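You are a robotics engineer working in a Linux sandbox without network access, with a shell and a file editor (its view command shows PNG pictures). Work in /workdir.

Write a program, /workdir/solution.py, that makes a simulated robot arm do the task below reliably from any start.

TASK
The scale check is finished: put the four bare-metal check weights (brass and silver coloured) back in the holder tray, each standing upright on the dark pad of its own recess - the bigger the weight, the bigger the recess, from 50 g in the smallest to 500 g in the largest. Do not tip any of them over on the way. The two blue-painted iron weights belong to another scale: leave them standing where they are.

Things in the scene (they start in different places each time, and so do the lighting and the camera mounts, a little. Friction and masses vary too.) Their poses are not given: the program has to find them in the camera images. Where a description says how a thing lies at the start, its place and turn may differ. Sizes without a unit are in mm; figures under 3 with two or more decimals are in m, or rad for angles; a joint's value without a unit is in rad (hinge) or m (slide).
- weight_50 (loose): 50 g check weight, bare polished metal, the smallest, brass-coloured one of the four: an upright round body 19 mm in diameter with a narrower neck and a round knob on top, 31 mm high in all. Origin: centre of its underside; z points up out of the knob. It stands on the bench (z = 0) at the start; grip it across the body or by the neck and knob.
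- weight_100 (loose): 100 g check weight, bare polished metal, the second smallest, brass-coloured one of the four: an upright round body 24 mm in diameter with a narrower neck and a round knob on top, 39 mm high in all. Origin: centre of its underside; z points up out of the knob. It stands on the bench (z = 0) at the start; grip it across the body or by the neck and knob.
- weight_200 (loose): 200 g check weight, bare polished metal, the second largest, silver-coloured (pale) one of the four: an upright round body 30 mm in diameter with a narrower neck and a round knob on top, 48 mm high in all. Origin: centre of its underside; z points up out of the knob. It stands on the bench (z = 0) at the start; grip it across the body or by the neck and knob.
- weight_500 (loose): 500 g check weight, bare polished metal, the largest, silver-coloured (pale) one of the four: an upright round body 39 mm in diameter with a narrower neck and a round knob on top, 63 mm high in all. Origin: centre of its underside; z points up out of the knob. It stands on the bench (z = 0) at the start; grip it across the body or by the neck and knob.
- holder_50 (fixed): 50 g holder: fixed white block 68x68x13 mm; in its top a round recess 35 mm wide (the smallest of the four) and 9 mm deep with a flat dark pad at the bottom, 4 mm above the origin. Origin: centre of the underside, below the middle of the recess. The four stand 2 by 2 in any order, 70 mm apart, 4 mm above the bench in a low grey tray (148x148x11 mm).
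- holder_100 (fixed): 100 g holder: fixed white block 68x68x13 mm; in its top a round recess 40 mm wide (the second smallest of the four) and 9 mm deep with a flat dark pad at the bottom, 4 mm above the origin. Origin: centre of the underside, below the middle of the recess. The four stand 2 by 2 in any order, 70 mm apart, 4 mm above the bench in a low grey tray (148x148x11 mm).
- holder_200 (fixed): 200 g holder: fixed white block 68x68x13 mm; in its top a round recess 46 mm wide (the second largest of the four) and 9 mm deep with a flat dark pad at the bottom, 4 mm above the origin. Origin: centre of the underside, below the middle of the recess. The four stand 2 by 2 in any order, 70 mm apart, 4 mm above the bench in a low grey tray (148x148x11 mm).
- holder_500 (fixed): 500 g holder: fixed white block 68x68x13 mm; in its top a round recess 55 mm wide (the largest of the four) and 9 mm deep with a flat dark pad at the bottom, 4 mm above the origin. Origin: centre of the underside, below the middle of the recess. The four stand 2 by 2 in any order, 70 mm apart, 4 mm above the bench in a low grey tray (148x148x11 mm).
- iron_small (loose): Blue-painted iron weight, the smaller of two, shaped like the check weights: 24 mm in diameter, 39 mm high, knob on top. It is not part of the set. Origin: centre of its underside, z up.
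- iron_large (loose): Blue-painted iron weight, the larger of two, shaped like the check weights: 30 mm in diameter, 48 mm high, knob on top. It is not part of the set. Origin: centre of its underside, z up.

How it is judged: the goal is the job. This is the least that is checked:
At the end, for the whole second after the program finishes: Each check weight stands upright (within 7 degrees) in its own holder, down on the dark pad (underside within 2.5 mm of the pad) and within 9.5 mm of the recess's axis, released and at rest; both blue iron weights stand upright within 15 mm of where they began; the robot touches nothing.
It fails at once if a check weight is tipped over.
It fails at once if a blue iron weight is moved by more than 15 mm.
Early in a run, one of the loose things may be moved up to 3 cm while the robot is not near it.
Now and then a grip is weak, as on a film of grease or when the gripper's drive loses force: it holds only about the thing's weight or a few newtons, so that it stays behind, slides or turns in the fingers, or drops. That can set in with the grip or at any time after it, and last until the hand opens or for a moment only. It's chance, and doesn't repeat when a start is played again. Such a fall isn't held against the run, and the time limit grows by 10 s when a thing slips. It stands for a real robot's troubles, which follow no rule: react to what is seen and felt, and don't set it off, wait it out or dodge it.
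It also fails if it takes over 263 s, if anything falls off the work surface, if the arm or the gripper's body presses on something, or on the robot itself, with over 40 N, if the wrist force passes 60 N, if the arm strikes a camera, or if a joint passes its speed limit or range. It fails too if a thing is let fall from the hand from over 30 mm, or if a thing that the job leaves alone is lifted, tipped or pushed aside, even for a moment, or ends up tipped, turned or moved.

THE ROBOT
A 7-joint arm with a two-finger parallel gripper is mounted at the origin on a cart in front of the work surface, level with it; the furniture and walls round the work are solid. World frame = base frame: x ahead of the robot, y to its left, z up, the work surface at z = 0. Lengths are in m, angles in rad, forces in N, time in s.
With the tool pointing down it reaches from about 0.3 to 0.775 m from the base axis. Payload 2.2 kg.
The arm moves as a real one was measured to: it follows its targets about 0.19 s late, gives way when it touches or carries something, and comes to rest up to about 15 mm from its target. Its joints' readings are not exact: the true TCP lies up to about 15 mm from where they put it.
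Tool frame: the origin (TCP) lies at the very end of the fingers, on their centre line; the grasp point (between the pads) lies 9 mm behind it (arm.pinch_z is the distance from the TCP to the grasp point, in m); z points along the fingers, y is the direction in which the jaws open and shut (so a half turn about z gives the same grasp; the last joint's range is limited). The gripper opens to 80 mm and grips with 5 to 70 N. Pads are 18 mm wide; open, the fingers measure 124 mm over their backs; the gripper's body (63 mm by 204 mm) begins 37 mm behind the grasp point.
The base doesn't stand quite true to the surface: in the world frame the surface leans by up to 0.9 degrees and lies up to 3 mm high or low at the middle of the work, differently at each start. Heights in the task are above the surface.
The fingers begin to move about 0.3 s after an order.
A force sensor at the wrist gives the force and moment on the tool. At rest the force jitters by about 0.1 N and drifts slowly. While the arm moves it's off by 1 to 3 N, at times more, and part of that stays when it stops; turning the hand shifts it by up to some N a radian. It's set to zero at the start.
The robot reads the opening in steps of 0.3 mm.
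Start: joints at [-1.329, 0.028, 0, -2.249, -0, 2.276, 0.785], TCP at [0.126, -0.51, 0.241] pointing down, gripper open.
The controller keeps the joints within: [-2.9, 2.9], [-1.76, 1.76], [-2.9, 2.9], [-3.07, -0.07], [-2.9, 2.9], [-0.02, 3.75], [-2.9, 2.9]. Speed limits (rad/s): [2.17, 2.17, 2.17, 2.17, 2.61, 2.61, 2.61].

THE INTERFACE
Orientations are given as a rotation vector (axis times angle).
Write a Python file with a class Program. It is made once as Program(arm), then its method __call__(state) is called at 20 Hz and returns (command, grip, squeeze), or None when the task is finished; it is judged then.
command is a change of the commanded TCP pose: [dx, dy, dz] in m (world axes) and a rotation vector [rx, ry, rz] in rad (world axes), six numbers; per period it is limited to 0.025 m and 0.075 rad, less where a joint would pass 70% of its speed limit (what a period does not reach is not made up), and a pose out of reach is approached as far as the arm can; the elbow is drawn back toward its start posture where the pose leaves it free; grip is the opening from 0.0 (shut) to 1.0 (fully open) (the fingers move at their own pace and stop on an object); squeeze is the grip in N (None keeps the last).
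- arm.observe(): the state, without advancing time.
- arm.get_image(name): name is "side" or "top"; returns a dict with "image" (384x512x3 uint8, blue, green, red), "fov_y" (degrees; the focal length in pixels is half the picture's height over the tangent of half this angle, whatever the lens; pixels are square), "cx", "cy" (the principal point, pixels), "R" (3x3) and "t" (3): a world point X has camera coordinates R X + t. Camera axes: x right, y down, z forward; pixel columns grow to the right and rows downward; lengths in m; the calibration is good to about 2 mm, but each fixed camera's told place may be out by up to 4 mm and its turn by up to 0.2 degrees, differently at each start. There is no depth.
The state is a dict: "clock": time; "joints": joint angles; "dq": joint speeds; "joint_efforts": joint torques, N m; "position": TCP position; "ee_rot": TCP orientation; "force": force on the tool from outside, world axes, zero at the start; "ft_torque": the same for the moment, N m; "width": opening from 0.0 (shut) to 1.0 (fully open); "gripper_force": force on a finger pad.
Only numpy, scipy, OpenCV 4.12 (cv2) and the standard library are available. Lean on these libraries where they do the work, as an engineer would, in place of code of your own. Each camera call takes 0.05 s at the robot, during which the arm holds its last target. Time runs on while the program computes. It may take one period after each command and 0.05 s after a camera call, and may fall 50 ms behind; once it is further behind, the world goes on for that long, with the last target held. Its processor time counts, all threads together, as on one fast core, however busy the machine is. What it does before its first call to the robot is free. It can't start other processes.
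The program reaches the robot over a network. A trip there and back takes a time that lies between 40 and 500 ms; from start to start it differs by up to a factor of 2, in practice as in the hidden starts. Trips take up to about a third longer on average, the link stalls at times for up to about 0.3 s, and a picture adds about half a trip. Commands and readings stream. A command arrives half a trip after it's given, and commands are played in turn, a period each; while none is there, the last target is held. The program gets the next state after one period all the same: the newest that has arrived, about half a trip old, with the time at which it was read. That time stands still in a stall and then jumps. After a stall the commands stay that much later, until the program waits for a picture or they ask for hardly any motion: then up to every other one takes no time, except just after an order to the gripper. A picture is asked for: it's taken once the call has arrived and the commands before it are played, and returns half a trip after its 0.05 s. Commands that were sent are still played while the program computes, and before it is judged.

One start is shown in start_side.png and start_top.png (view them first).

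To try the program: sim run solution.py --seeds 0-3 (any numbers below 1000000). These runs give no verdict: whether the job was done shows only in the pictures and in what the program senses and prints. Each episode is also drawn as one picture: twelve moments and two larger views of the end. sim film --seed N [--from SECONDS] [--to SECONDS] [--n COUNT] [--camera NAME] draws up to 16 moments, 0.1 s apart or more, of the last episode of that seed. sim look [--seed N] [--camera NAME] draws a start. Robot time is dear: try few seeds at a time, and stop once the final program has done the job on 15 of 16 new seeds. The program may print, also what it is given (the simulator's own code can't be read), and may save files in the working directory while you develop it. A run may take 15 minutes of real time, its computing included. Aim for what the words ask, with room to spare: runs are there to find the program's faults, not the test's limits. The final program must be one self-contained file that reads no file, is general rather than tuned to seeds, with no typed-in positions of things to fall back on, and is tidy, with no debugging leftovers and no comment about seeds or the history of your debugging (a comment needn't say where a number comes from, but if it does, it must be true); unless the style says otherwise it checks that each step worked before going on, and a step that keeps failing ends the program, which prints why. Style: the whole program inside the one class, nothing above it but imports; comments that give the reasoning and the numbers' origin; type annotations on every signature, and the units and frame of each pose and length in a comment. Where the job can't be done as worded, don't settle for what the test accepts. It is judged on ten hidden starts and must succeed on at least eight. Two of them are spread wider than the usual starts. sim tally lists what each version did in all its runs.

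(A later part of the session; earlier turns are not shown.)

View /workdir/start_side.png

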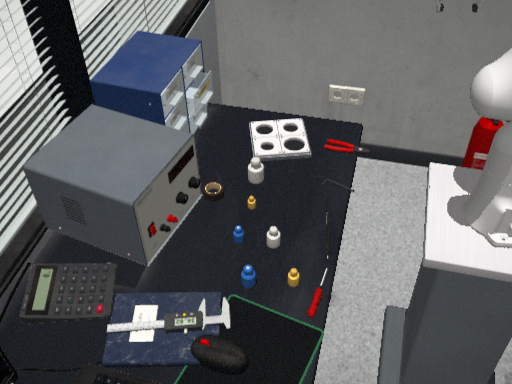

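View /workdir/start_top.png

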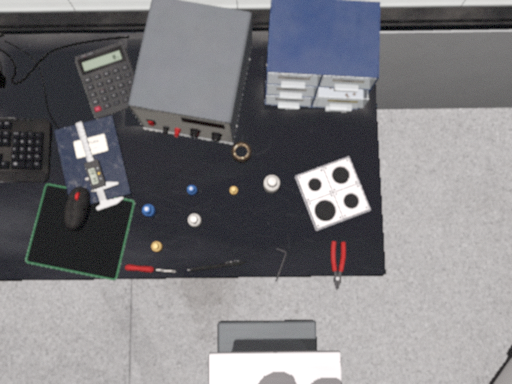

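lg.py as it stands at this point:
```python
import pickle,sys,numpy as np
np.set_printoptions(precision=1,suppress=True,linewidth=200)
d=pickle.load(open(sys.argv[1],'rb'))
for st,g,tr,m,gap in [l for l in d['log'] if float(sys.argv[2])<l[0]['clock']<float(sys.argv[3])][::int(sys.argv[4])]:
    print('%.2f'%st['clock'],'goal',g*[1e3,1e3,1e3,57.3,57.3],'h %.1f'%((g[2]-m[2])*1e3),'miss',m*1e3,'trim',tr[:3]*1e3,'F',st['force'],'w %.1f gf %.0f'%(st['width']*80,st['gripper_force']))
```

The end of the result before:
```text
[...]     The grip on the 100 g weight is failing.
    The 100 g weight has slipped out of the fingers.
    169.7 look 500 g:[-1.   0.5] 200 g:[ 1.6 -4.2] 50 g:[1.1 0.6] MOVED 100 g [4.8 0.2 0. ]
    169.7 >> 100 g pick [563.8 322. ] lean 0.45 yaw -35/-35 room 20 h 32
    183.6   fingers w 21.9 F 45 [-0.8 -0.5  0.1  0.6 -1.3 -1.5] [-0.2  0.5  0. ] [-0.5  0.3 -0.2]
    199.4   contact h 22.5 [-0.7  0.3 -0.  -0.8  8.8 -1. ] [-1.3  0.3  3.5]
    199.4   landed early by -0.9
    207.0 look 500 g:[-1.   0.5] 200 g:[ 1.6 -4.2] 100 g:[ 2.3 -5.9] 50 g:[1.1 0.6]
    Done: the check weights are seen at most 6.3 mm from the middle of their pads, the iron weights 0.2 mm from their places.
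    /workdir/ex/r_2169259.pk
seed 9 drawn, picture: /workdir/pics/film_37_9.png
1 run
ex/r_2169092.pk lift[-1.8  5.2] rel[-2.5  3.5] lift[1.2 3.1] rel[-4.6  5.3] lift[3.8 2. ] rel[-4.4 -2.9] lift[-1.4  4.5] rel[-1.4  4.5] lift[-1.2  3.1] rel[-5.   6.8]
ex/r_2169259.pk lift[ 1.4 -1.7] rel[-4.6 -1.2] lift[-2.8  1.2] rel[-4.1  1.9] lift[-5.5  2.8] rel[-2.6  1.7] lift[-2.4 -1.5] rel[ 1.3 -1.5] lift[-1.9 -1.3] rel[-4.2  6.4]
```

```bash
cd /workdir; md5sum solution.py; sim run solution.py --seeds 200-207
```

```text
4a76cd6bc1fb2c29e4a5f77e937acaa2  solution.py
seed 200: ran (179.67 s, 5.39 s of it while the program computed)
  peaks (forces smoothed over 0.04 s; joint_speed as a share of its limit): {'wrist_N': 10.58, 'joint_speed': 0.45}
  printed:
    The fingers have no firm hold on the body of the 50 g weight.
    Done: the check weights are seen at most 3.7 mm from the middle of their pads, the iron weights 0.9 mm from their places.
seed 201: ran (172.71 s, 6.31 s of it while the program computed)
  peaks (forces smoothed over 0.04 s; joint_speed as a share of its limit): {'wrist_N': 10.97, 'joint_speed': 0.65}
  printed:
    The fingers have no firm hold on the body of the 100 g weight.
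    Done: the check weights are seen at most 3.2 mm from the middle of their pads, the iron weights 0.2 mm from their places.
seed 202: ran (154.35 s, 4.23 s of it while the program computed)
  peaks (forces smoothed over 0.04 s; joint_speed as a share of its limit): {'wrist_N': 7.59, 'joint_speed': 0.51}
  printed:
    Done: the check weights are seen at most 3.4 mm from the middle of their pads, the iron weights 0.4 mm from their places.
seed 203: ran (168.46 s, 4.12 s of it while the program computed)
  peaks (forces smoothed over 0.04 s; joint_speed as a share of its limit): {'wrist_N': 8.98, 'joint_speed': 0.52}
  printed:
    Done: the check weights are seen at most 2.1 mm from the middle of their pads, the iron weights 0.5 mm from their places.
seed 204: ran (165.98 s, 3.74 s of it while the program computed)
  peaks (forces smoothed over 0.04 s; joint_speed as a share of its limit): {'wrist_N': 8.35, 'joint_speed': 0.61}
  printed:
    Done: the check weights are seen at most 4.5 mm from the middle of their pads, the iron weights 0.6 mm from their places.
seed 205: ran (206.14 s, 4.63 s of it while the program computed)
  peaks (forces smoothed over 0.04 s; joint_speed as a share of its limit): {'wrist_N': 11.67, 'joint_speed': 0.53}
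  printed:
    The grip on the 50 g weight is failing.
    The fingers have no firm hold on the body of the 50 g weight.
    Done: the check weights are seen at most 3.8 mm from the middle of their pads, the iron weights 0.4 mm from their places.
seed 206: ran (176.37 s, 4.52 s of it while the program computed)
  peaks (forces smoothed over 0.04 s; joint_speed as a share of its limit): {'wrist_N': 9.3, 'joint_speed': 0.56}
  printed:
    The fingers have no firm hold on the body of the 100 g weight.
    Done: the check weights are seen at most 4.2 mm from the middle of their pads, the iron weights 0.4 mm from their places.
seed 207: ran (71.99 s, 3.04 s of it while the program computed)
  peaks (forces smoothed over 0.04 s; joint_speed as a share of its limit): {'wrist_N': 6.89, 'joint_speed': 0.45}
  printed:
    The grip on the 50 g weight is failing.
    The 50 g weight has slipped out of the fingers.
    Stopped: the 50 g weight is not seen standing upright.
seed 200 drawn, picture: /workdir/pics/film_45_200.png
seed 201 drawn, picture: /workdir/pics/film_45_201.png
seed 202 drawn, picture: /workdir/pics/film_45_202.png
seed 203 drawn, picture: /workdir/pics/film_45_203.png
seed 204 drawn, picture: /workdir/pics/film_45_204.png
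seed 205 drawn, picture: /workdir/pics/film_45_205.png
seed 206 drawn, picture: /workdir/pics/film_45_206.png
seed 207 drawn, picture: /workdir/pics/film_45_207.png
8 run
```

View /workdir/pics/film_45_207.png

```bash
cd /workdir; sim film --seed 207 --from 58 --to 66 --n 16 --camera side; sim tally
```

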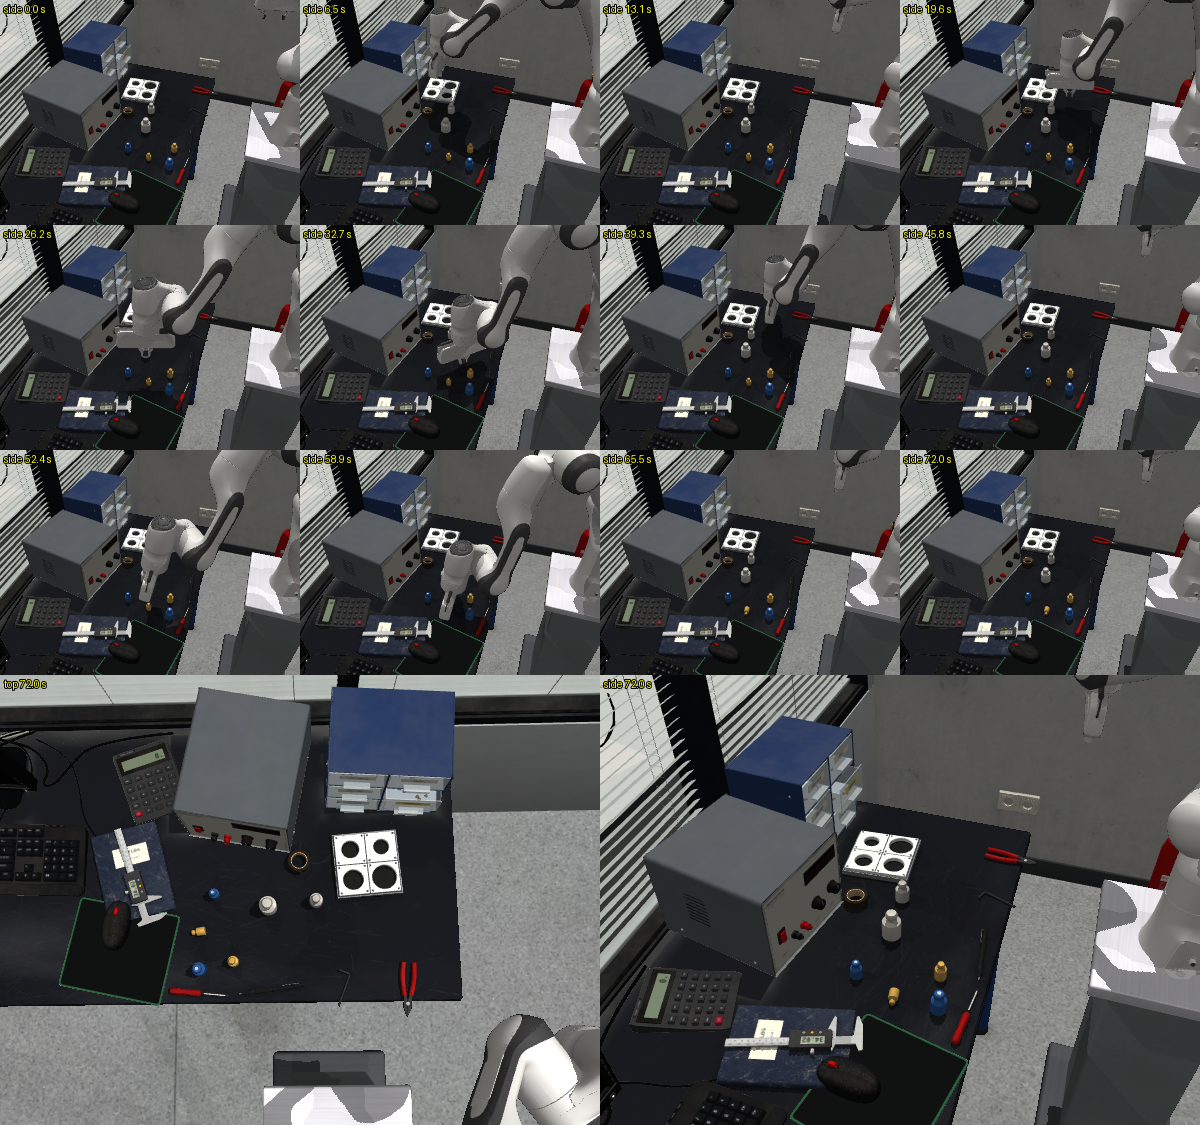

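```text
picture: /workdir/pics/part_1_207.png
versions 1-1: 15 runs
version 2, ex1.py: 1 runs, on seeds 0; peak wrist force 2 N, highest fall 0 mm, largest shift of a thing to be left alone 0 mm
version 3, dbg.py: 1 runs, on seeds 0; peak wrist force 20 N, highest fall 0 mm, largest shift of a thing to be left alone 0 mm
version 4, dbg.py: 4 runs, on seeds 0-3; peak wrist force 12 N, highest fall 0 mm, largest shift of a thing to be left alone 0 mm
version 5, dbg.py: 4 runs, on seeds 4-7; peak wrist force 16 N, highest fall 0 mm, largest shift of a thing to be left alone 0 mm
version 6, dbg.py: 3 runs, on seeds 8-10; peak wrist force 12 N, highest fall 0 mm, largest shift of a thing to be left alone 0 mm
version 7, inj.py: 1 runs, on seeds 11; peak wrist force 11 N, highest fall 0 mm, largest shift of a thing to be left alone 0 mm
version 8, solution.py: 4 runs, on seeds 100-103; peak wrist force 12 N, highest fall 0 mm, largest shift of a thing to be left alone 0 mm
version 9, inj.py: 1 runs, on seeds 9; peak wrist force 11 N, highest fall 0 mm, largest shift of a thing to be left alone 0 mm
version 10, dbg.py: 1 runs, on seeds 103; peak wrist force 11 N, highest fall 0 mm, largest shift of a thing to be left alone 0 mm
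version 11, inj2.py: 1 runs, on seeds 11; peak wrist force 9 N, highest fall 0 mm, largest shift of a thing to be left alone 0 mm
version 12, inj.py: 1 runs, on seeds 9; peak wrist force 10 N, highest fall 6 mm, largest shift of a thing to be left alone 0 mm
version 13, solution.py as it stands: 8 runs, on seeds 200-207; peak wrist force 12 N, highest fall 0 mm, largest shift of a thing to be left alone 0 mm
```

View /workdir/pics/part_1_207.png

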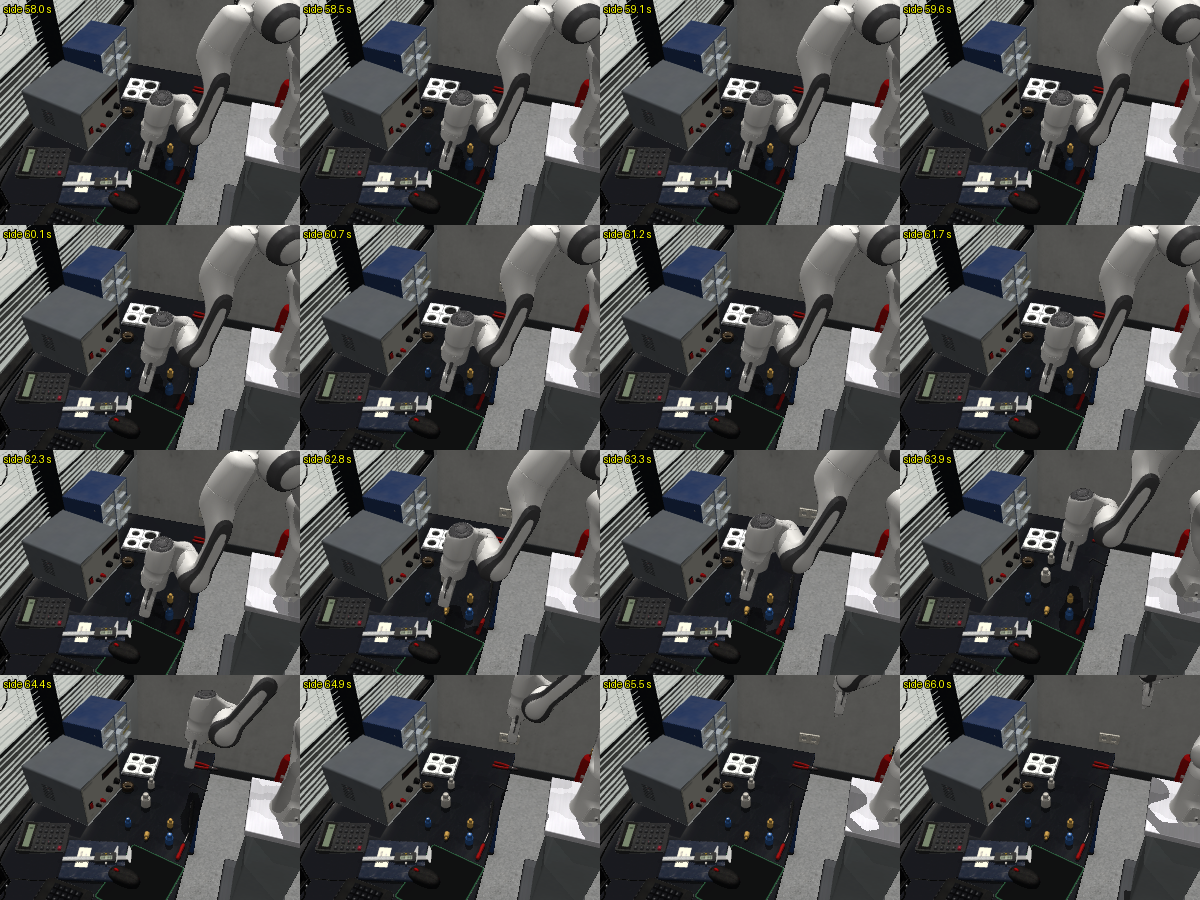

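```bash
cd /workdir; python3 lg.py ex/r_2169259.pk 160.3 164.5 1 | cut -c1-190; python3 - <<'E'
import pickle,glob,numpy as np
for f in sorted(glob.glob('ex/r_*')):
    log=pickle.load(open(f,'rb'))['log'];t0=None
    for i,(st,g,tr,m,gap) in enumerate(log):
        F=st['gripper_force']
        if gap>0: t0=None;peak=0;rep=False;continue
        if st['clock']<45: continue
        if t0 is None and F>1: t0=st['clock']
        if t0 is None: continue
        peak=max(peak,F)
        if not rep and st['clock']>t0+.15 and F<.7*max(peak,40):
            rep=True;print(f,'t after grip %.2f'%(st['clock']-t0),'peak %.0f now %.1f'%(peak,F),'w %.1f'%(st['width']*80),'h %.0f'%((g[2]-m[2])*1e3),[round(l[0]['gripper_force']) for l in log[i:i+24:2]])
E
```

```text
160.35 goal [559.1 321.8  15.5 -35.   25.8] h 15.5 miss [-1.4 -1.  -0.   0.8 -0.7 -0.1] trim [ 3.   5.9 -3.4] F [-0.7  0.3 -0.1] w 21.9 gf 45
160.40 goal [559.1 321.8  15.5 -35.   25.8] h 15.5 miss [-1.4 -1.  -0.   0.9 -0.8 -0. ] trim [ 3.   5.9 -3.4] F [-0.6  0.2 -0.2] w 21.9 gf 45
160.44 goal [559.1 321.8  15.5 -35.   25.8] h 15.5 miss [-1.4 -1.  -0.   0.9 -0.8  0. ] trim [ 3.   5.9 -3.4] F [-0.5 -0.   0. ] w 21.9 gf 45
160.51 goal [559.1 321.8  15.8 -35.   25.8] h 15.5 miss [-1.4 -1.   0.3  0.9 -0.8  0.1] trim [ 3.   5.9 -3.4] F [-0.5  0.2 -0.3] w 21.9 gf 45
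160.56 goal [559.1 321.8  16.4 -35.   25.8] h 15.5 miss [-1.4 -1.   0.9  1.  -0.8  0.1] trim [ 3.   5.9 -3.4] F [-0.7  0.2  0. ] w 21.9 gf 45
160.61 goal [559.1 321.8  17.4 -35.   25.8] h 15.5 miss [-1.4 -1.   1.8  1.  -0.8  0.1] trim [ 3.   5.9 -3.4] F [-0.5  0.  -0.1] w 21.9 gf 45
160.66 goal [559.1 321.8  18.6 -35.   25.8] h 15.5 miss [-1.4 -1.   3.1  1.  -0.9  0.1] trim [ 3.   5.9 -3.4] F [-0.6  0.   0. ] w 21.9 gf 45
160.71 goal [559.1 321.8  20.2 -35.   25.8] h 15.5 miss [-1.5 -1.1  4.7  1.  -0.9  0.1] trim [ 3.   5.9 -3.4] F [-0.6  0.3 -0. ] w 21.9 gf 45
160.75 goal [559.1 321.8  22.  -35.   25.8] h 15.5 miss [-1.5 -1.1  6.5  1.  -0.9  0.1] trim [ 3.   5.9 -3.4] F [-0.7  0.1  0. ] w 21.9 gf 45
160.80 goal [559.1 321.8  24.2 -35.   25.8] h 15.5 miss [-1.5 -1.1  8.7  1.  -0.9  0.1] trim [ 3.   5.9 -3.4] F [-0.6  0.2  0.2] w 21.9 gf 45
160.86 goal [559.1 321.8  26.7 -35.   25.8] h 15.5 miss [-1.5 -1.1 11.2  1.  -0.9  0.1] trim [ 3.   5.9 -3.4] F [-0.7  0.2 -0. ] w 21.9 gf 45
160.91 goal [559.1 321.8  29.2 -35.   25.8] h 15.5 miss [-1.5 -1.1 13.7  1.  -0.9  0. ] trim [ 3.   5.9 -3.4] F [-0.3  0.3 -0.7] w 21.9 gf 45
160.95 goal [559.1 321.8  31.7 -35.   25.8] h 15.6 miss [-1.5 -1.2 16.2  1.1 -1.4 -0.7] trim [ 3.   5.9 -3.4] F [-0.4  0.3 -0.9] w 21.9 gf 45
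160.99 goal [559.1 321.8  34.2 -35.   25.8] h 15.6 miss [-1.4 -1.3 18.7  1.3 -2.2 -2.1] trim [ 3.   5.9 -3.4] F [-0.6 -0.1 -1.2] w 21.9 gf 45
161.06 goal [559.1 321.8  36.7 -35.   25.8] h 15.6 miss [-1.3 -1.5 21.1  1.9 -3.7 -4.7] trim [ 3.   5.9 -3.4] F [-0.4  0.  -1.4] w 21.9 gf 45
161.11 goal [559.1 321.8  39.2 -35.   25.8] h 15.7 miss [-1.3 -1.6 23.5  2.3 -4.7 -6.6] trim [ 3.   5.9 -3.4] F [-0.3  0.3 -1.4] w 21.9 gf 45
161.16 goal [559.1 321.8  41.4 -35.   25.8] h 16.1 miss [-1.1 -1.6 25.3  2.5 -5.5 -8.3] trim [ 3.   5.9 -3.4] F [-0.1  0.  -1.4] w 21.9 gf 45
161.21 goal [559.1 321.8  43.3 -35.   25.8] h 16.9 miss [-1.  -1.6 26.4  2.3 -6.1 -9.8] trim [ 3.   5.9 -3.4] F [-0.4  0.3 -1.7] w 21.9 gf 45
161.26 goal [559.1 321.8  44.8 -35.   25.8] h 18.3 miss [ -0.9  -1.7  26.6   1.7  -6.4 -11.3] trim [ 3.   5.9 -3.4] F [-0.3  0.4 -1.7] w 21.9 gf 45
161.31 goal [559.1 321.8  46.1 -35.   25.8] h 20.1 miss [ -0.9  -1.8  26.    0.5  -6.2 -12.7] trim [ 3.   5.9 -3.4] F [-0.7  0.5 -1.8] w 21.9 gf 45
161.35 goal [559.1 321.8  47.  -35.   25.8] h 22.0 miss [ -0.9  -1.9  25.   -0.8  -5.7 -13.8] trim [ 3.   5.9 -3.4] F [-0.   0.3 -1.1] w 21.9 gf 45
161.40 goal [559.1 321.8  47.6 -35.   25.8] h 24.6 miss [ -1.   -2.   23.   -1.9  -5.3 -14.8] trim [ 3.   5.9 -3.4] F [ 0.   0.5 -1.3] w 21.9 gf 45
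161.46 goal [559.1 321.8  48.  -35.   25.8] h 27.9 miss [ -1.   -2.   20.1  -2.4  -5.  -15.3] trim [ 3.   5.9 -3.4] F [ 0.3  0.4 -1.5] w 21.9 gf 45
161.48 goal [559.1 321.8  48.  -35.   25.8] h 29.3 miss [ -1.   -2.   18.6  -2.5  -5.  -15.5] trim [ 3.   5.9 -3.4] F [ 0.   0.6 -1.6] w 22.4 gf 19
161.56 goal [559.1 321.8  48.  -35.   25.8] h 33.8 miss [ -1.1  -1.9  14.2  -2.6  -4.8 -15.6] trim [ 3.   5.9 -3.4] F [-0.9  0.3 -0.9] w 22.6 gf 8
161.60 goal [559.1 321.8  48.  -35.   25.8] h 36.4 miss [ -1.1  -2.   11.6  -2.7  -4.6 -15.7] trim [ 3.   5.9 -3.4] F [-0.4  0.3 -0.1] w 18.4 gf 0
161.66 goal [559.1 321.8  48.  -35.   25.8] h 40.1 miss [ -1.3  -2.3   7.8  -3.3  -3.8 -16. ] trim [ 3.   5.9 -3.4] F [-0.1  0.4  0.3] w 7.0 gf 0
161.70 goal [559.1 321.8  48.  -35.   25.8] h 42.7 miss [ -1.3  -2.5   5.3  -3.5  -3.5 -16. ] trim [ 3.   5.9 -3.4] F [-0.2  0.8  0.1] w 3.0 gf 0
161.73 goal [559.1 321.8  48.  -35.   25.8] h 44.5 miss [ -1.3  -2.5   3.5  -3.5  -3.3 -16. ] trim [ 3.   5.9 -3.4] F [0.2 0.8 0.2] w 1.5 gf 0
161.80 goal [559.1 321.8  48.  -35.   25.8] h 47.5 miss [ -1.2  -2.5   0.5  -3.7  -3.3 -15.9] trim [ 3.   5.9 -3.4] F [-0.2 -0.1 -0.3] w 0.5 gf 0
161.85 goal [559.1 321.8  48.  -35.   25.8] h 49.1 miss [ -1.   -2.4  -1.1  -3.8  -3.4 -15.9] trim [ 3.   5.9 -3.4] F [-0.3  0.3 -0.3] w 0.5 gf 0
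161.89 goal [559.1 321.8  48.  -35.   25.8] h 50.1 miss [ -0.9  -2.3  -2.1  -3.9  -3.6 -15.9] trim [ 3.   5.9 -3.4] F [-0.2  0.5  0.2] w 0.5 gf 0
161.96 goal [559.1 321.8  48.  -35.   25.8] h 51.0 miss [ -0.6  -2.1  -3.   -4.2  -4.  -16. ] trim [ 3.   5.9 -3.4] F [-0.8  0.6 -0.3] w 0.5 gf 0
162.00 goal [559.1 321.8  48.  -35.   25.8] h 51.2 miss [ -0.4  -2.   -3.3  -4.3  -4.2 -16. ] trim [ 3.   5.9 -3.4] F [-0.4  0.7 -0.1] w 0.5 gf 0
162.04 goal [559.1 321.8  48.  -35.   25.8] h 51.2 miss [ -0.2  -1.8  -3.3  -4.2  -4.6 -15.9] trim [ 3.   5.9 -3.4] F [-0.4  0.5 -0.1] w 0.5 gf 0
162.11 goal [559.1 321.8  48.  -35.   25.8] h 51.0 miss [  0.1  -1.6  -3.1  -3.9  -5.1 -15.7] trim [ 3.   5.9 -3.4] F [-0.3  0.6 -0.2] w 0.5 gf 0
162.15 goal [559.1 321.8  48.  -35.   25.8] h 50.9 miss [  0.3  -1.4  -2.9  -3.6  -5.5 -15.6] trim [ 3.   5.9 -3.4] F [-0.4  0.5 -0.1] w 0.5 gf 0
162.20 goal [559.1 321.8  48.  -35.   25.8] h 50.6 miss [  0.5  -1.3  -2.7  -3.3  -6.1 -15.5] trim [ 3.   5.9 -3.4] F [-0.7  0.4 -0.2] w 0.5 gf 0
162.24 goal [559.1 321.8  48.  -35.   25.8] h 50.4 miss [  0.8  -1.1  -2.4  -3.1  -6.5 -15.4] trim [ 3.   5.9 -3.4] F [-0.4  0.7 -0.4] w 0.5 gf 0
162.31 goal [559.1 321.8  48.  -35.   25.8] h 50.1 miss [  1.1  -1.   -2.2  -2.7  -7.2 -15.3] trim [ 3.   5.9 -3.4] F [-0.6  0.3 -0.2] w 0.5 gf 0
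162.35 goal [559.1 321.8  48.  -35.   25.8] h 50.0 miss [  1.2  -0.9  -2.   -2.5  -7.5 -15.2] trim [ 3.   5.9 -3.4] F [-0.1  0.2 -0.4] w 0.5 gf 0
162.41 goal [559.1 321.8  48.  -35.   25.8] h 49.8 miss [  1.4  -0.8  -1.9  -2.4  -7.9 -15.2] trim [ 3.   5.9 -3.4] F [-0.2  0.4 -0.3] w 0.5 gf 0
162.46 goal [559.1 321.8  48.  -35.   25.8] h 49.7 miss [  1.5  -0.7  -1.8  -2.2  -8.1 -15.1] trim [ 3.   5.9 -3.4] F [-0.2  0.4 -0.2] w 0.5 gf 0
162.51 goal [559.1 321.8  48.  -35.   25.8] h 49.7 miss [  1.6  -0.7  -1.7  -2.1  -8.2 -15.1] trim [ 3.   5.9 -3.4] F [-0.4  0.3 -0.3] w 0.5 gf 0
162.55 goal [559.1 321.8  48.  -35.   25.8] h 49.7 miss [  1.6  -0.6  -1.7  -2.1  -8.3 -15.1] trim [ 3.   5.9 -3.4] F [-0.2  0.3  0.1] w 0.5 gf 0
162.61 goal [559.1 321.8  48.  -35.   25.8] h 49.6 miss [  1.7  -0.6  -1.7  -2.   -8.4 -15. ] trim [ 3.   5.9 -3.4] F [-0.4  0.3 -0.3] w 0.5 gf 0
162.66 goal [559.1 321.8  48.  -35.   25.8] h 49.6 miss [  1.7  -0.6  -1.7  -2.   -8.4 -15. ] trim [ 3.   5.9 -3.4] F [-0.2  0.3 -0.1] w 2.0 gf 0
162.70 goal [559.1 321.8  48.  -35.   25.8] h 49.6 miss [  1.7  -0.6  -1.7  -1.9  -8.4 -15. ] trim [ 3.   5.9 -3.4] F [-0.2  0.4 -0. ] w 5.3 gf 0
162.76 goal [559.1 321.8  48.  -35.   25.8] h 49.6 miss [  1.7  -0.6  -1.7  -1.9  -8.5 -15. ] trim [ 3.   5.9 -3.4] F [-0.2  0.4  0. ] w 10.3 gf 0
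162.81 goal [559.1 321.8  48.  -35.   25.8] h 49.6 miss [  1.7  -0.6  -1.7  -1.9  -8.5 -15. ] trim [ 3.   5.9 -3.4] F [-0.3  0.5 -0.1] w 15.3 gf 0
162.86 goal [559.1 321.8  48.  -35.   25.8] h 49.6 miss [  1.7  -0.6  -1.7  -1.9  -8.5 -15. ] trim [ 3.   5.9 -3.4] F [-0.4  0.4 -0.1] w 20.1 gf 0
162.90 goal [559.1 321.8  48.  -35.   25.8] h 49.6 miss [  1.7  -0.6  -1.7  -1.9  -8.5 -14.9] trim [ 3.   5.9 -3.4] F [-0.3  0.3 -0.2] w 24.4 gf 0
162.95 goal [559.1 321.8  48.  -35.   25.8] h 49.7 miss [  1.7  -0.6  -1.7  -1.9  -8.5 -14.9] trim [ 3.   5.9 -3.4] F [-0.3  0.5 -0.1] w 29.2 gf 0
162.98 goal [559.1 321.8  48.  -35.   25.8] h 49.7 miss [  1.7  -0.6  -1.7  -1.8  -8.5 -14.9] trim [ 3.   5.9 -3.4] F [-0.2  0.3 -0. ] w 32.7 gf 0
163.05 goal [559.1 321.8  48.  -35.   25.8] h 49.7 miss [  1.8  -0.6  -1.7  -1.8  -8.6 -14.9] trim [ 3.   5.9 -3.4] F [-0.2  0.6 -0.2] w 39.0 gf 0
163.10 goal [559.1 321.8  48.  -35.   25.8] h 49.7 miss [  1.8  -0.5  -1.7  -1.8  -8.6 -14.9] trim [ 3.   5.9 -3.4] F [-0.1  0.4 -0.2] w 41.0 gf 0
163.16 goal [559.1 321.8  48.  -35.   25.8] h 49.7 miss [  1.8  -0.5  -1.7  -1.8  -8.6 -14.9] trim [ 3.   5.9 -3.4] F [-0.2  0.6 -0.1] w 41.7 gf 0
163.21 goal [559.1 321.8  48.  -35.   25.8] h 49.7 miss [  1.8  -0.5  -1.7  -1.8  -8.6 -14.9] trim [ 3.   5.9 -3.4] F [-0.4  0.4 -0.3] w 42.0 gf 0
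163.26 goal [559.1 321.8  48.  -35.   25.8] h 49.7 miss [  1.8  -0.5  -1.7  -1.8  -8.6 -14.9] trim [ 3.   5.9 -3.4] F [-0.5  0.4 -0.2] w 42.0 gf 0
163.29 goal [559.1 321.8  48.  -35.   25.8] h 49.7 miss [  1.8  -0.5  -1.7  -1.7  -8.6 -14.9] trim [ 3.   5.9 -3.4] F [-0.1  0.5 -0. ] w 42.0 gf 0
163.35 goal [559.1 321.8  48.  -35.   25.8] h 49.7 miss [  1.8  -0.5  -1.7  -1.7  -8.6 -14.9] trim [ 3.   5.9 -3.4] F [-0.2  0.5 -0.2] w 42.0 gf 0
163.41 goal [559.1 321.8  48.8 -35.   25.8] h 49.7 miss [  1.8  -0.5  -0.9  -1.7  -8.6 -14.9] trim [ 3.   5.9 -3.4] F [-0.2  0.3 -0.2] w 42.0 gf 0
163.45 goal [559.1 321.8  50.5 -35.   25.8] h 49.7 miss [  1.8  -0.5   0.8  -1.7  -8.7 -14.9] trim [ 3.   5.9 -3.4] F [-0.4  0.2 -0.3] w 42.0 gf 0
163.51 goal [559.1 321.8  53.1 -35.   25.8] h 49.7 miss [  1.8  -0.5   3.4  -1.7  -8.7 -14.9] trim [ 3.   5.9 -3.4] F [-0.2  0.3 -0. ] w 42.0 gf 0
163.55 goal [559.1 321.8  56.6 -35.   25.8] h 49.7 miss [  1.8  -0.5   6.8  -1.7  -8.7 -14.8] trim [ 3.   5.9 -3.4] F [-0.2  0.4 -0.1] w 42.0 gf 0
163.60 goal [559.1 321.8  60.9 -35.   25.8] h 49.7 miss [  1.8  -0.5  11.2  -1.7  -8.7 -14.8] trim [ 3.   5.9 -3.4] F [-0.4  0.4 -0.1] w 42.0 gf 0
163.65 goal [559.1 321.8  66.1 -35.   25.8] h 49.7 miss [  1.8  -0.5  16.3  -1.7  -8.7 -14.8] trim [ 3.   5.9 -3.4] F [-0.4  0.4 -0.1] w 42.0 gf 0
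163.71 goal [559.1 321.8  72.1 -35.   25.8] h 49.7 miss [  1.8  -0.5  22.3  -1.6  -8.7 -14.8] trim [ 3.   5.9 -3.4] F [-0.2  0.4 -0.1] w 42.0 gf 0
163.76 goal [559.1 321.8  79.  -35.   25.8] h 49.8 miss [  1.8  -0.5  29.2  -1.6  -8.7 -14.8] trim [ 3.   5.9 -3.4] F [-0.2  0.2 -0.1] w 42.0 gf 0
163.81 goal [559.1 321.8  85.9 -35.   25.8] h 49.8 miss [  1.8  -0.5  36.1  -1.6  -8.7 -14.8] trim [ 3.   5.9 -3.4] F [-0.1  0.1 -0. ] w 42.0 gf 0
163.86 goal [559.1 321.8  91.9 -35.   25.8] h 49.8 miss [  1.8  -0.5  42.1  -1.6  -8.7 -14.9] trim [ 3.   5.9 -3.4] F [-0.3  0.3 -0.1] w 42.0 gf 0
163.90 goal [559.1 321.8  97.1 -35.   25.8] h 49.9 miss [  1.7  -0.5  47.2  -1.6  -8.6 -15. ] trim [ 3.   5.9 -3.4] F [-0.3  0.1 -0.4] w 42.0 gf 0
163.96 goal [559.1 321.8 101.4 -35.   25.8] h 50.4 miss [  1.6  -0.6  51.   -1.7  -8.2 -15.4] trim [ 3.   5.9 -3.4] F [-0.5  0.4 -0.5] w 42.0 gf 0
163.99 goal [559.1 321.8 104.8 -35.   25.8] h 51.1 miss [  1.4  -0.6  53.8  -1.7  -8.  -15.5] trim [ 3.   5.9 -3.4] F [-0.9  0.4 -0.8] w 42.0 gf 0
164.05 goal [559.1 321.8 107.4 -35.   25.8] h 53.0 miss [  1.   -0.7  54.4  -1.1  -7.6 -15.6] trim [ 3.   5.9 -3.4] F [-0.7  0.2 -1.3] w 42.0 gf 0
164.11 goal [559.1 321.8 109.1 -35.   25.8] h 56.2 miss [  0.5  -0.8  52.9  -0.2  -7.  -15.6] trim [ 3.   5.9 -3.4] F [-0.3  0.2 -1. ] w 42.0 gf 0
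164.16 goal [559.1 321.8 110.  -35.   25.8] h 60.1 miss [ -0.1  -1.   49.9   0.8  -6.4 -15.4] trim [ 3.   5.9 -3.4] F [-0.4  0.9 -0.6] w 42.0 gf 0
164.20 goal [558.6 320.8 110.2 -35.   25.7] h 64.2 miss [ -1.1  -2.3  46.    2.   -5.2 -15.2] trim [ 2.7  5.3 -3.1] F [-0.1  1.1 -0.8] w 42.0 gf 0
164.24 goal [557.7 318.8 110.5 -35.   25.7] h 68.9 miss [ -2.6  -4.6  41.6   3.6  -3.4 -14.9] trim [ 2.4  4.7 -2.8] F [-0.6  0.9 -0.5] w 42.0 gf 0
164.31 goal [556.4 315.7 111.  -35.   25.6] h 77.6 miss [ -4.8  -8.1  33.3   5.7  -0.5 -14.5] trim [ 2.2  4.3 -2.5] F [-0.9  0.7 -0.4] w 42.0 gf 0
164.35 goal [554.6 311.6 111.6 -35.   25.4] h 83.4 miss [ -7.1 -12.4  28.2   7.5   2.5 -14.3] trim [ 2.   3.8 -2.3] F [-0.3  0.4  0.3] w 42.0 gf 0
164.40 goal [552.3 306.5 112.4 -35.   25.2] h 90.3 miss [ -9.7 -17.8  22.2   9.5   6.2 -14.1] trim [ 1.8  3.5 -2. ] F [-0.2  0.7  0.2] w 42.0 gf 0
164.45 goal [549.6 300.4 113.4 -35.   25. ] h 96.6 miss [-12.6 -24.   16.8  11.6  10.2 -13.9] trim [ 1.6  3.1 -1.8] F [-0.3  1.   0.1] w 42.0 gf 0
ex/r_2147094.pk t after grip 0.21 peak 40 now 13.7 w 28.9 h 15 [14, 11, 11, 11, 11, 11, 11, 11, 11, 11, 11, 11]
ex/r_2151689.pk t after grip 6.60 peak 40 now 21.6 w 22.4 h 41 [22, 19, 19, 19, 19, 19, 19, 19, 19, 19, 19, 19]
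ex/r_2155866.pk t after grip 2.70 peak 50 now 22.0 w 28.4 h 55 [22, 50, 50, 50, 50, 50, 50, 50, 50, 50, 50, 50]
ex/r_2156601.pk t after grip 4.55 peak 45 now 4.9 w 22.4 h 46 [5, 5, 5, 5, 5, 5, 5, 5, 5, 5, 5, 5]
ex/r_2156601.pk t after grip 3.70 peak 65 now 4.9 w 38.0 h 63 [5, 5, 5, 5, 5, 5, 5, 5, 5, 5, 5, 5]
ex/r_2156601.pk t after grip 1.50 peak 45 now 13.7 w 22.4 h 44 [14, 45, 45, 45, 45, 45, 45, 45, 45, 45, 45, 45]
ex/r_2156601.pk t after grip 3.80 peak 50 now 4.8 w 29.2 h 53 [5, 5, 5, 5, 5, 5, 5, 5, 5, 5, 5, 5]
ex/r_2165879.pk t after grip 0.20 peak 45 now 5.9 w 22.9 h 16 [6, 2, 2, 2, 2, 2, 2, 0, 0, 0, 0, 0]
ex/r_2169092.pk t after grip 0.19 peak 45 now 6.2 w 22.9 h 16 [6, 3, 3, 3, 3, 3, 3, 0, 0, 0, 0, 0]
ex/r_2169259.pk t after grip 1.33 peak 45 now 18.9 w 22.4 h 29 [19, 0, 0, 0, 0, 0, 0, 0, 0, 0, 0, 0]
```

```bash
cd /workdir && md5sum solution.py && sim run solution.py --seeds 208-211 2>&1 | tail -80
```

```text
4a76cd6bc1fb2c29e4a5f77e937acaa2  solution.py
seed 208: ran (197.59 s, 5.71 s of it while the program computed)
  peaks (forces smoothed over 0.04 s; joint_speed as a share of its limit): {'wrist_N': 23.42, 'joint_speed': 0.51}
  printed:
    The grip on the 500 g weight is failing.
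    The 500 g weight has slipped out of the fingers.
    The grip on the 100 g weight is failing.
    Done: the check weights are seen at most 2.9 mm from the middle of their pads, the iron weights 0.4 mm from their places.
seed 209: ran (213.95 s, 6.65 s of it while the program computed)
  peaks (forces smoothed over 0.04 s; joint_speed as a share of its limit): {'wrist_N': 9.45, 'joint_speed': 0.47}
  printed:
    The fingers have no firm hold on the body of the 100 g weight.
    The fingers have no firm hold on the body of the 100 g weight.
    The fingers have no firm hold on the body of the 200 g weight.
    Done: the check weights are seen at most 3.0 mm from the middle of their pads, the iron weights 0.5 mm from their places.
seed 210: ran (160.55 s, 4.55 s of it while the program computed)
  peaks (forces smoothed over 0.04 s; joint_speed as a share of its limit): {'wrist_N': 9.21, 'joint_speed': 0.53}
  printed:
    Done: the check weights are seen at most 4.4 mm from the middle of their pads, the iron weights 0.4 mm from their places.
seed 211: ran (165.98 s, 4.24 s of it while the program computed)
  peaks (forces smoothed over 0.04 s; joint_speed as a share of its limit): {'wrist_N': 9.11, 'joint_speed': 0.49}
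  printed:
    Done: the check weights are seen at most 1.9 mm from the middle of their pads, the iron weights 0.4 mm from their places.
seed 208 drawn, picture: /workdir/pics/film_49_208.png
seed 209 drawn, picture: /workdir/pics/film_49_209.png
seed 210 drawn, picture: /workdir/pics/film_49_210.png
seed 211 drawn, picture: /workdir/pics/film_49_211.png
4 run
```

```bash
cd /workdir && sim run solution.py --seeds 212-215 2>&1 | tail -80
```

View /workdir/pics/film_49_208.png

```text
seed 212: ran (169.32 s, 4.58 s of it while the program computed)
  peaks (forces smoothed over 0.04 s; joint_speed as a share of its limit): {'wrist_N': 9.22, 'joint_speed': 0.62}
  printed:
    The fingers have no firm hold on the body of the 200 g weight.
    Done: the check weights are seen at most 2.5 mm from the middle of their pads, the iron weights 0.5 mm from their places.
seed 213: ran (163.37 s, 3.81 s of it while the program computed)
  peaks (forces smoothed over 0.04 s; joint_speed as a share of its limit): {'wrist_N': 9.58, 'joint_speed': 0.68}
  printed:
    Done: the check weights are seen at most 2.7 mm from the middle of their pads, the iron weights 0.4 mm from their places.
seed 214: ran (193.22 s, 6.77 s of it while the program computed)
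  peaks (forces smoothed over 0.04 s; joint_speed as a share of its limit): {'wrist_N': 8.65, 'joint_speed': 0.5}
  printed:
    The fingers have no firm hold on the body of the 500 g weight.
    The fingers have no firm hold on the body of the 500 g weight.
    Done: the check weights are seen at most 2.8 mm from the middle of their pads, the iron weights 0.4 mm from their places.
seed 215: ran (163.39 s, 4.37 s of it while the program computed)
  peaks (forces smoothed over 0.04 s; joint_speed as a share of its limit): {'wrist_N': 8.82, 'joint_speed': 0.54}
  printed:
    Done: the check weights are seen at most 3.7 mm from the middle of their pads, the iron weights 0.5 mm from their places.
seed 212 drawn, picture: /workdir/pics/film_53_212.png
seed 213 drawn, picture: /workdir/pics/film_53_213.png
seed 214 drawn, picture: /workdir/pics/film_53_214.png
seed 215 drawn, picture: /workdir/pics/film_53_215.png
4 run
```

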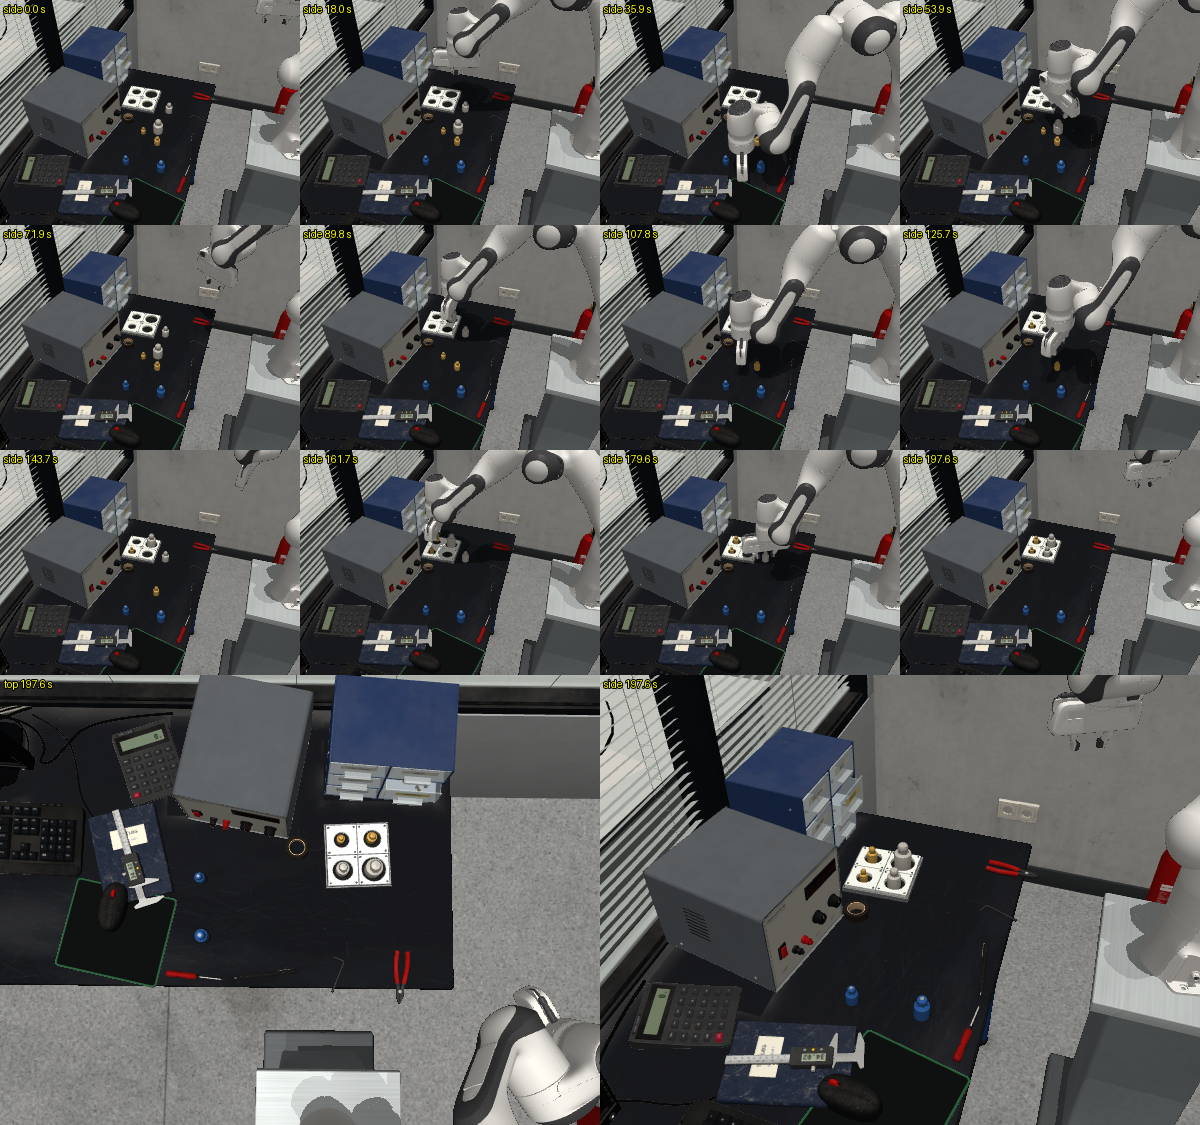

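```bash
cd /workdir && ls pics | grep -E '_2(0|1)[0-9]\.png' ; sim tally | tail -30; python3 - <<'E'
import cv2,glob,numpy as np
fs=[sorted(glob.glob(f'pics/film_*_{s}.png'))[0] for s in range(200,216)]
print(fs)
ims=[]
for s,f in zip(range(200,216),fs):
    im=cv2.imread(f)
    c=im[675:1125,0:600][90:330,120:540].copy()
    cv2.putText(c,str(s),(3,18),0,0.6,(0,255,255),2)
    ims.append(c)
cv2.imwrite('ends.png',np.vstack([np.hstack(ims[i:i+4]) for i in range(0,16,4)]))
E
```

View /workdir/ends.png

```text
film_45_200.png
film_45_201.png
film_45_202.png
film_45_203.png
film_45_204.png
film_45_205.png
film_45_206.png
film_45_207.png
film_49_208.png
film_49_209.png
film_49_210.png
film_49_211.png
film_53_212.png
film_53_213.png
film_53_214.png
film_53_215.png
part_1_207.png
versions 1-1: 15 runs
version 2, ex1.py: 1 runs, on seeds 0; peak wrist force 2 N, highest fall 0 mm, largest shift of a thing to be left alone 0 mm
version 3, dbg.py: 1 runs, on seeds 0; peak wrist force 20 N, highest fall 0 mm, largest shift of a thing to be left alone 0 mm
version 4, dbg.py: 4 runs, on seeds 0-3; peak wrist force 12 N, highest fall 0 mm, largest shift of a thing to be left alone 0 mm
version 5, dbg.py: 4 runs, on seeds 4-7; peak wrist force 16 N, highest fall 0 mm, largest shift of a thing to be left alone 0 mm
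version 6, dbg.py: 3 runs, on seeds 8-10; peak wrist force 12 N, highest fall 0 mm, largest shift of a thing to be left alone 0 mm
version 7, inj.py: 1 runs, on seeds 11; peak wrist force 11 N, highest fall 0 mm, largest shift of a thing to be left alone 0 mm
version 8, solution.py: 4 runs, on seeds 100-103; peak wrist force 12 N, highest fall 0 mm, largest shift of a thing to be left alone 0 mm
version 9, inj.py: 1 runs, on seeds 9; peak wrist force 11 N, highest fall 0 mm, largest shift of a thing to be left alone 0 mm
version 10, dbg.py: 1 runs, on seeds 103; peak wrist force 11 N, highest fall 0 mm, largest shift of a thing to be left alone 0 mm
version 11, inj2.py: 1 runs, on seeds 11; peak wrist force 9 N, highest fall 0 mm, largest shift of a thing to be left alone 0 mm
version 12, inj.py: 1 runs, on seeds 9; peak wrist force 10 N, highest fall 6 mm, largest shift of a thing to be left alone 0 mm
version 13, solution.py as it stands: 16 runs, on seeds 200-215; peak wrist force 23 N, highest fall 0 mm, largest shift of a thing to be left alone 0 mm
['pics/film_45_200.png', 'pics/film_45_201.png', 'pics/film_45_202.png', 'pics/film_45_203.png', 'pics/film_45_204.png', 'pics/film_45_205.png', 'pics/film_45_206.png', 'pics/film_45_207.png', 'pics/film_49_208.png', 'pics/film_49_209.png', 'pics/film_49_210.png', 'pics/film_49_211.png', 'pics/film_53_212.png', 'pics/film_53_213.png', 'pics/film_53_214.png', 'pics/film_53_215.png']
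```

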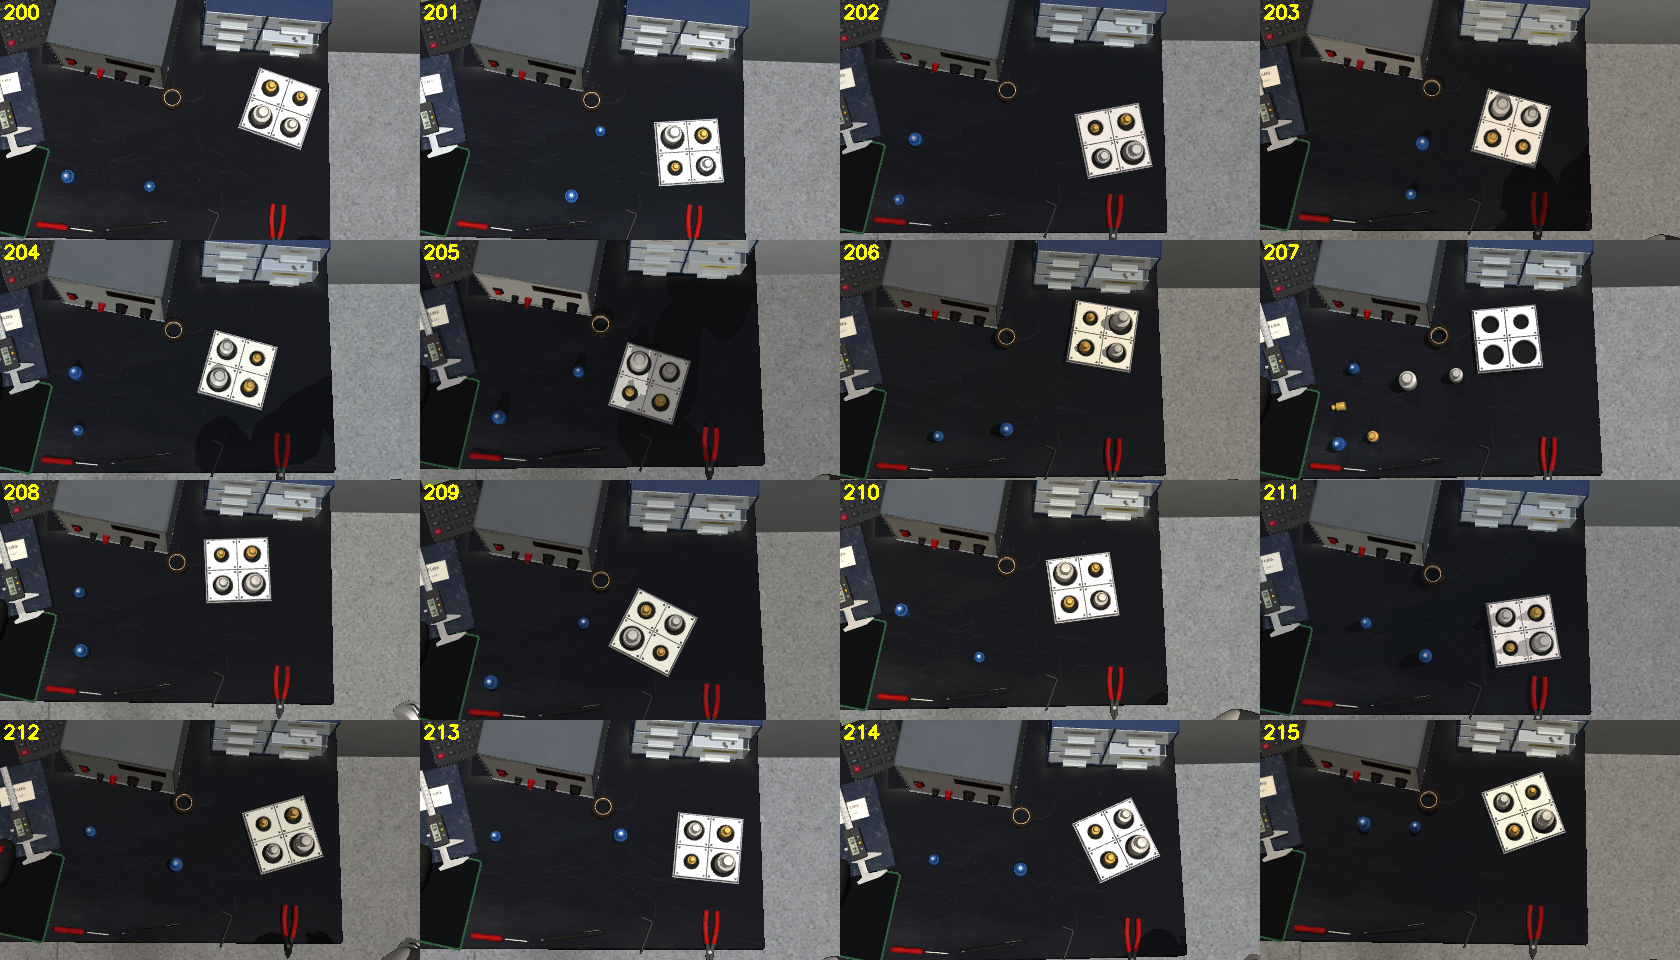

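```bash
cd /workdir && md5sum solution.py && grep -nE '^[^ #]' solution.py; grep -niE 'seed|debug|open\(|pickle|imwrite|imread|TODO' solution.py; wc -l solution.py
```

```text
4a76cd6bc1fb2c29e4a5f77e937acaa2  solution.py
1:from collections.abc import Callable, Generator, Iterable
2:from dataclasses import dataclass
3:from functools import cache
4:from itertools import combinations, permutations
5:from typing import Any
7:import cv2
8:import numpy as np
9:from scipy.ndimage import distance_transform_edt, map_coordinates
10:from scipy.optimize import least_squares, linear_sum_assignment
11:from scipy.spatial.transform import Rotation
14:class Program:
1075 solution.py
```

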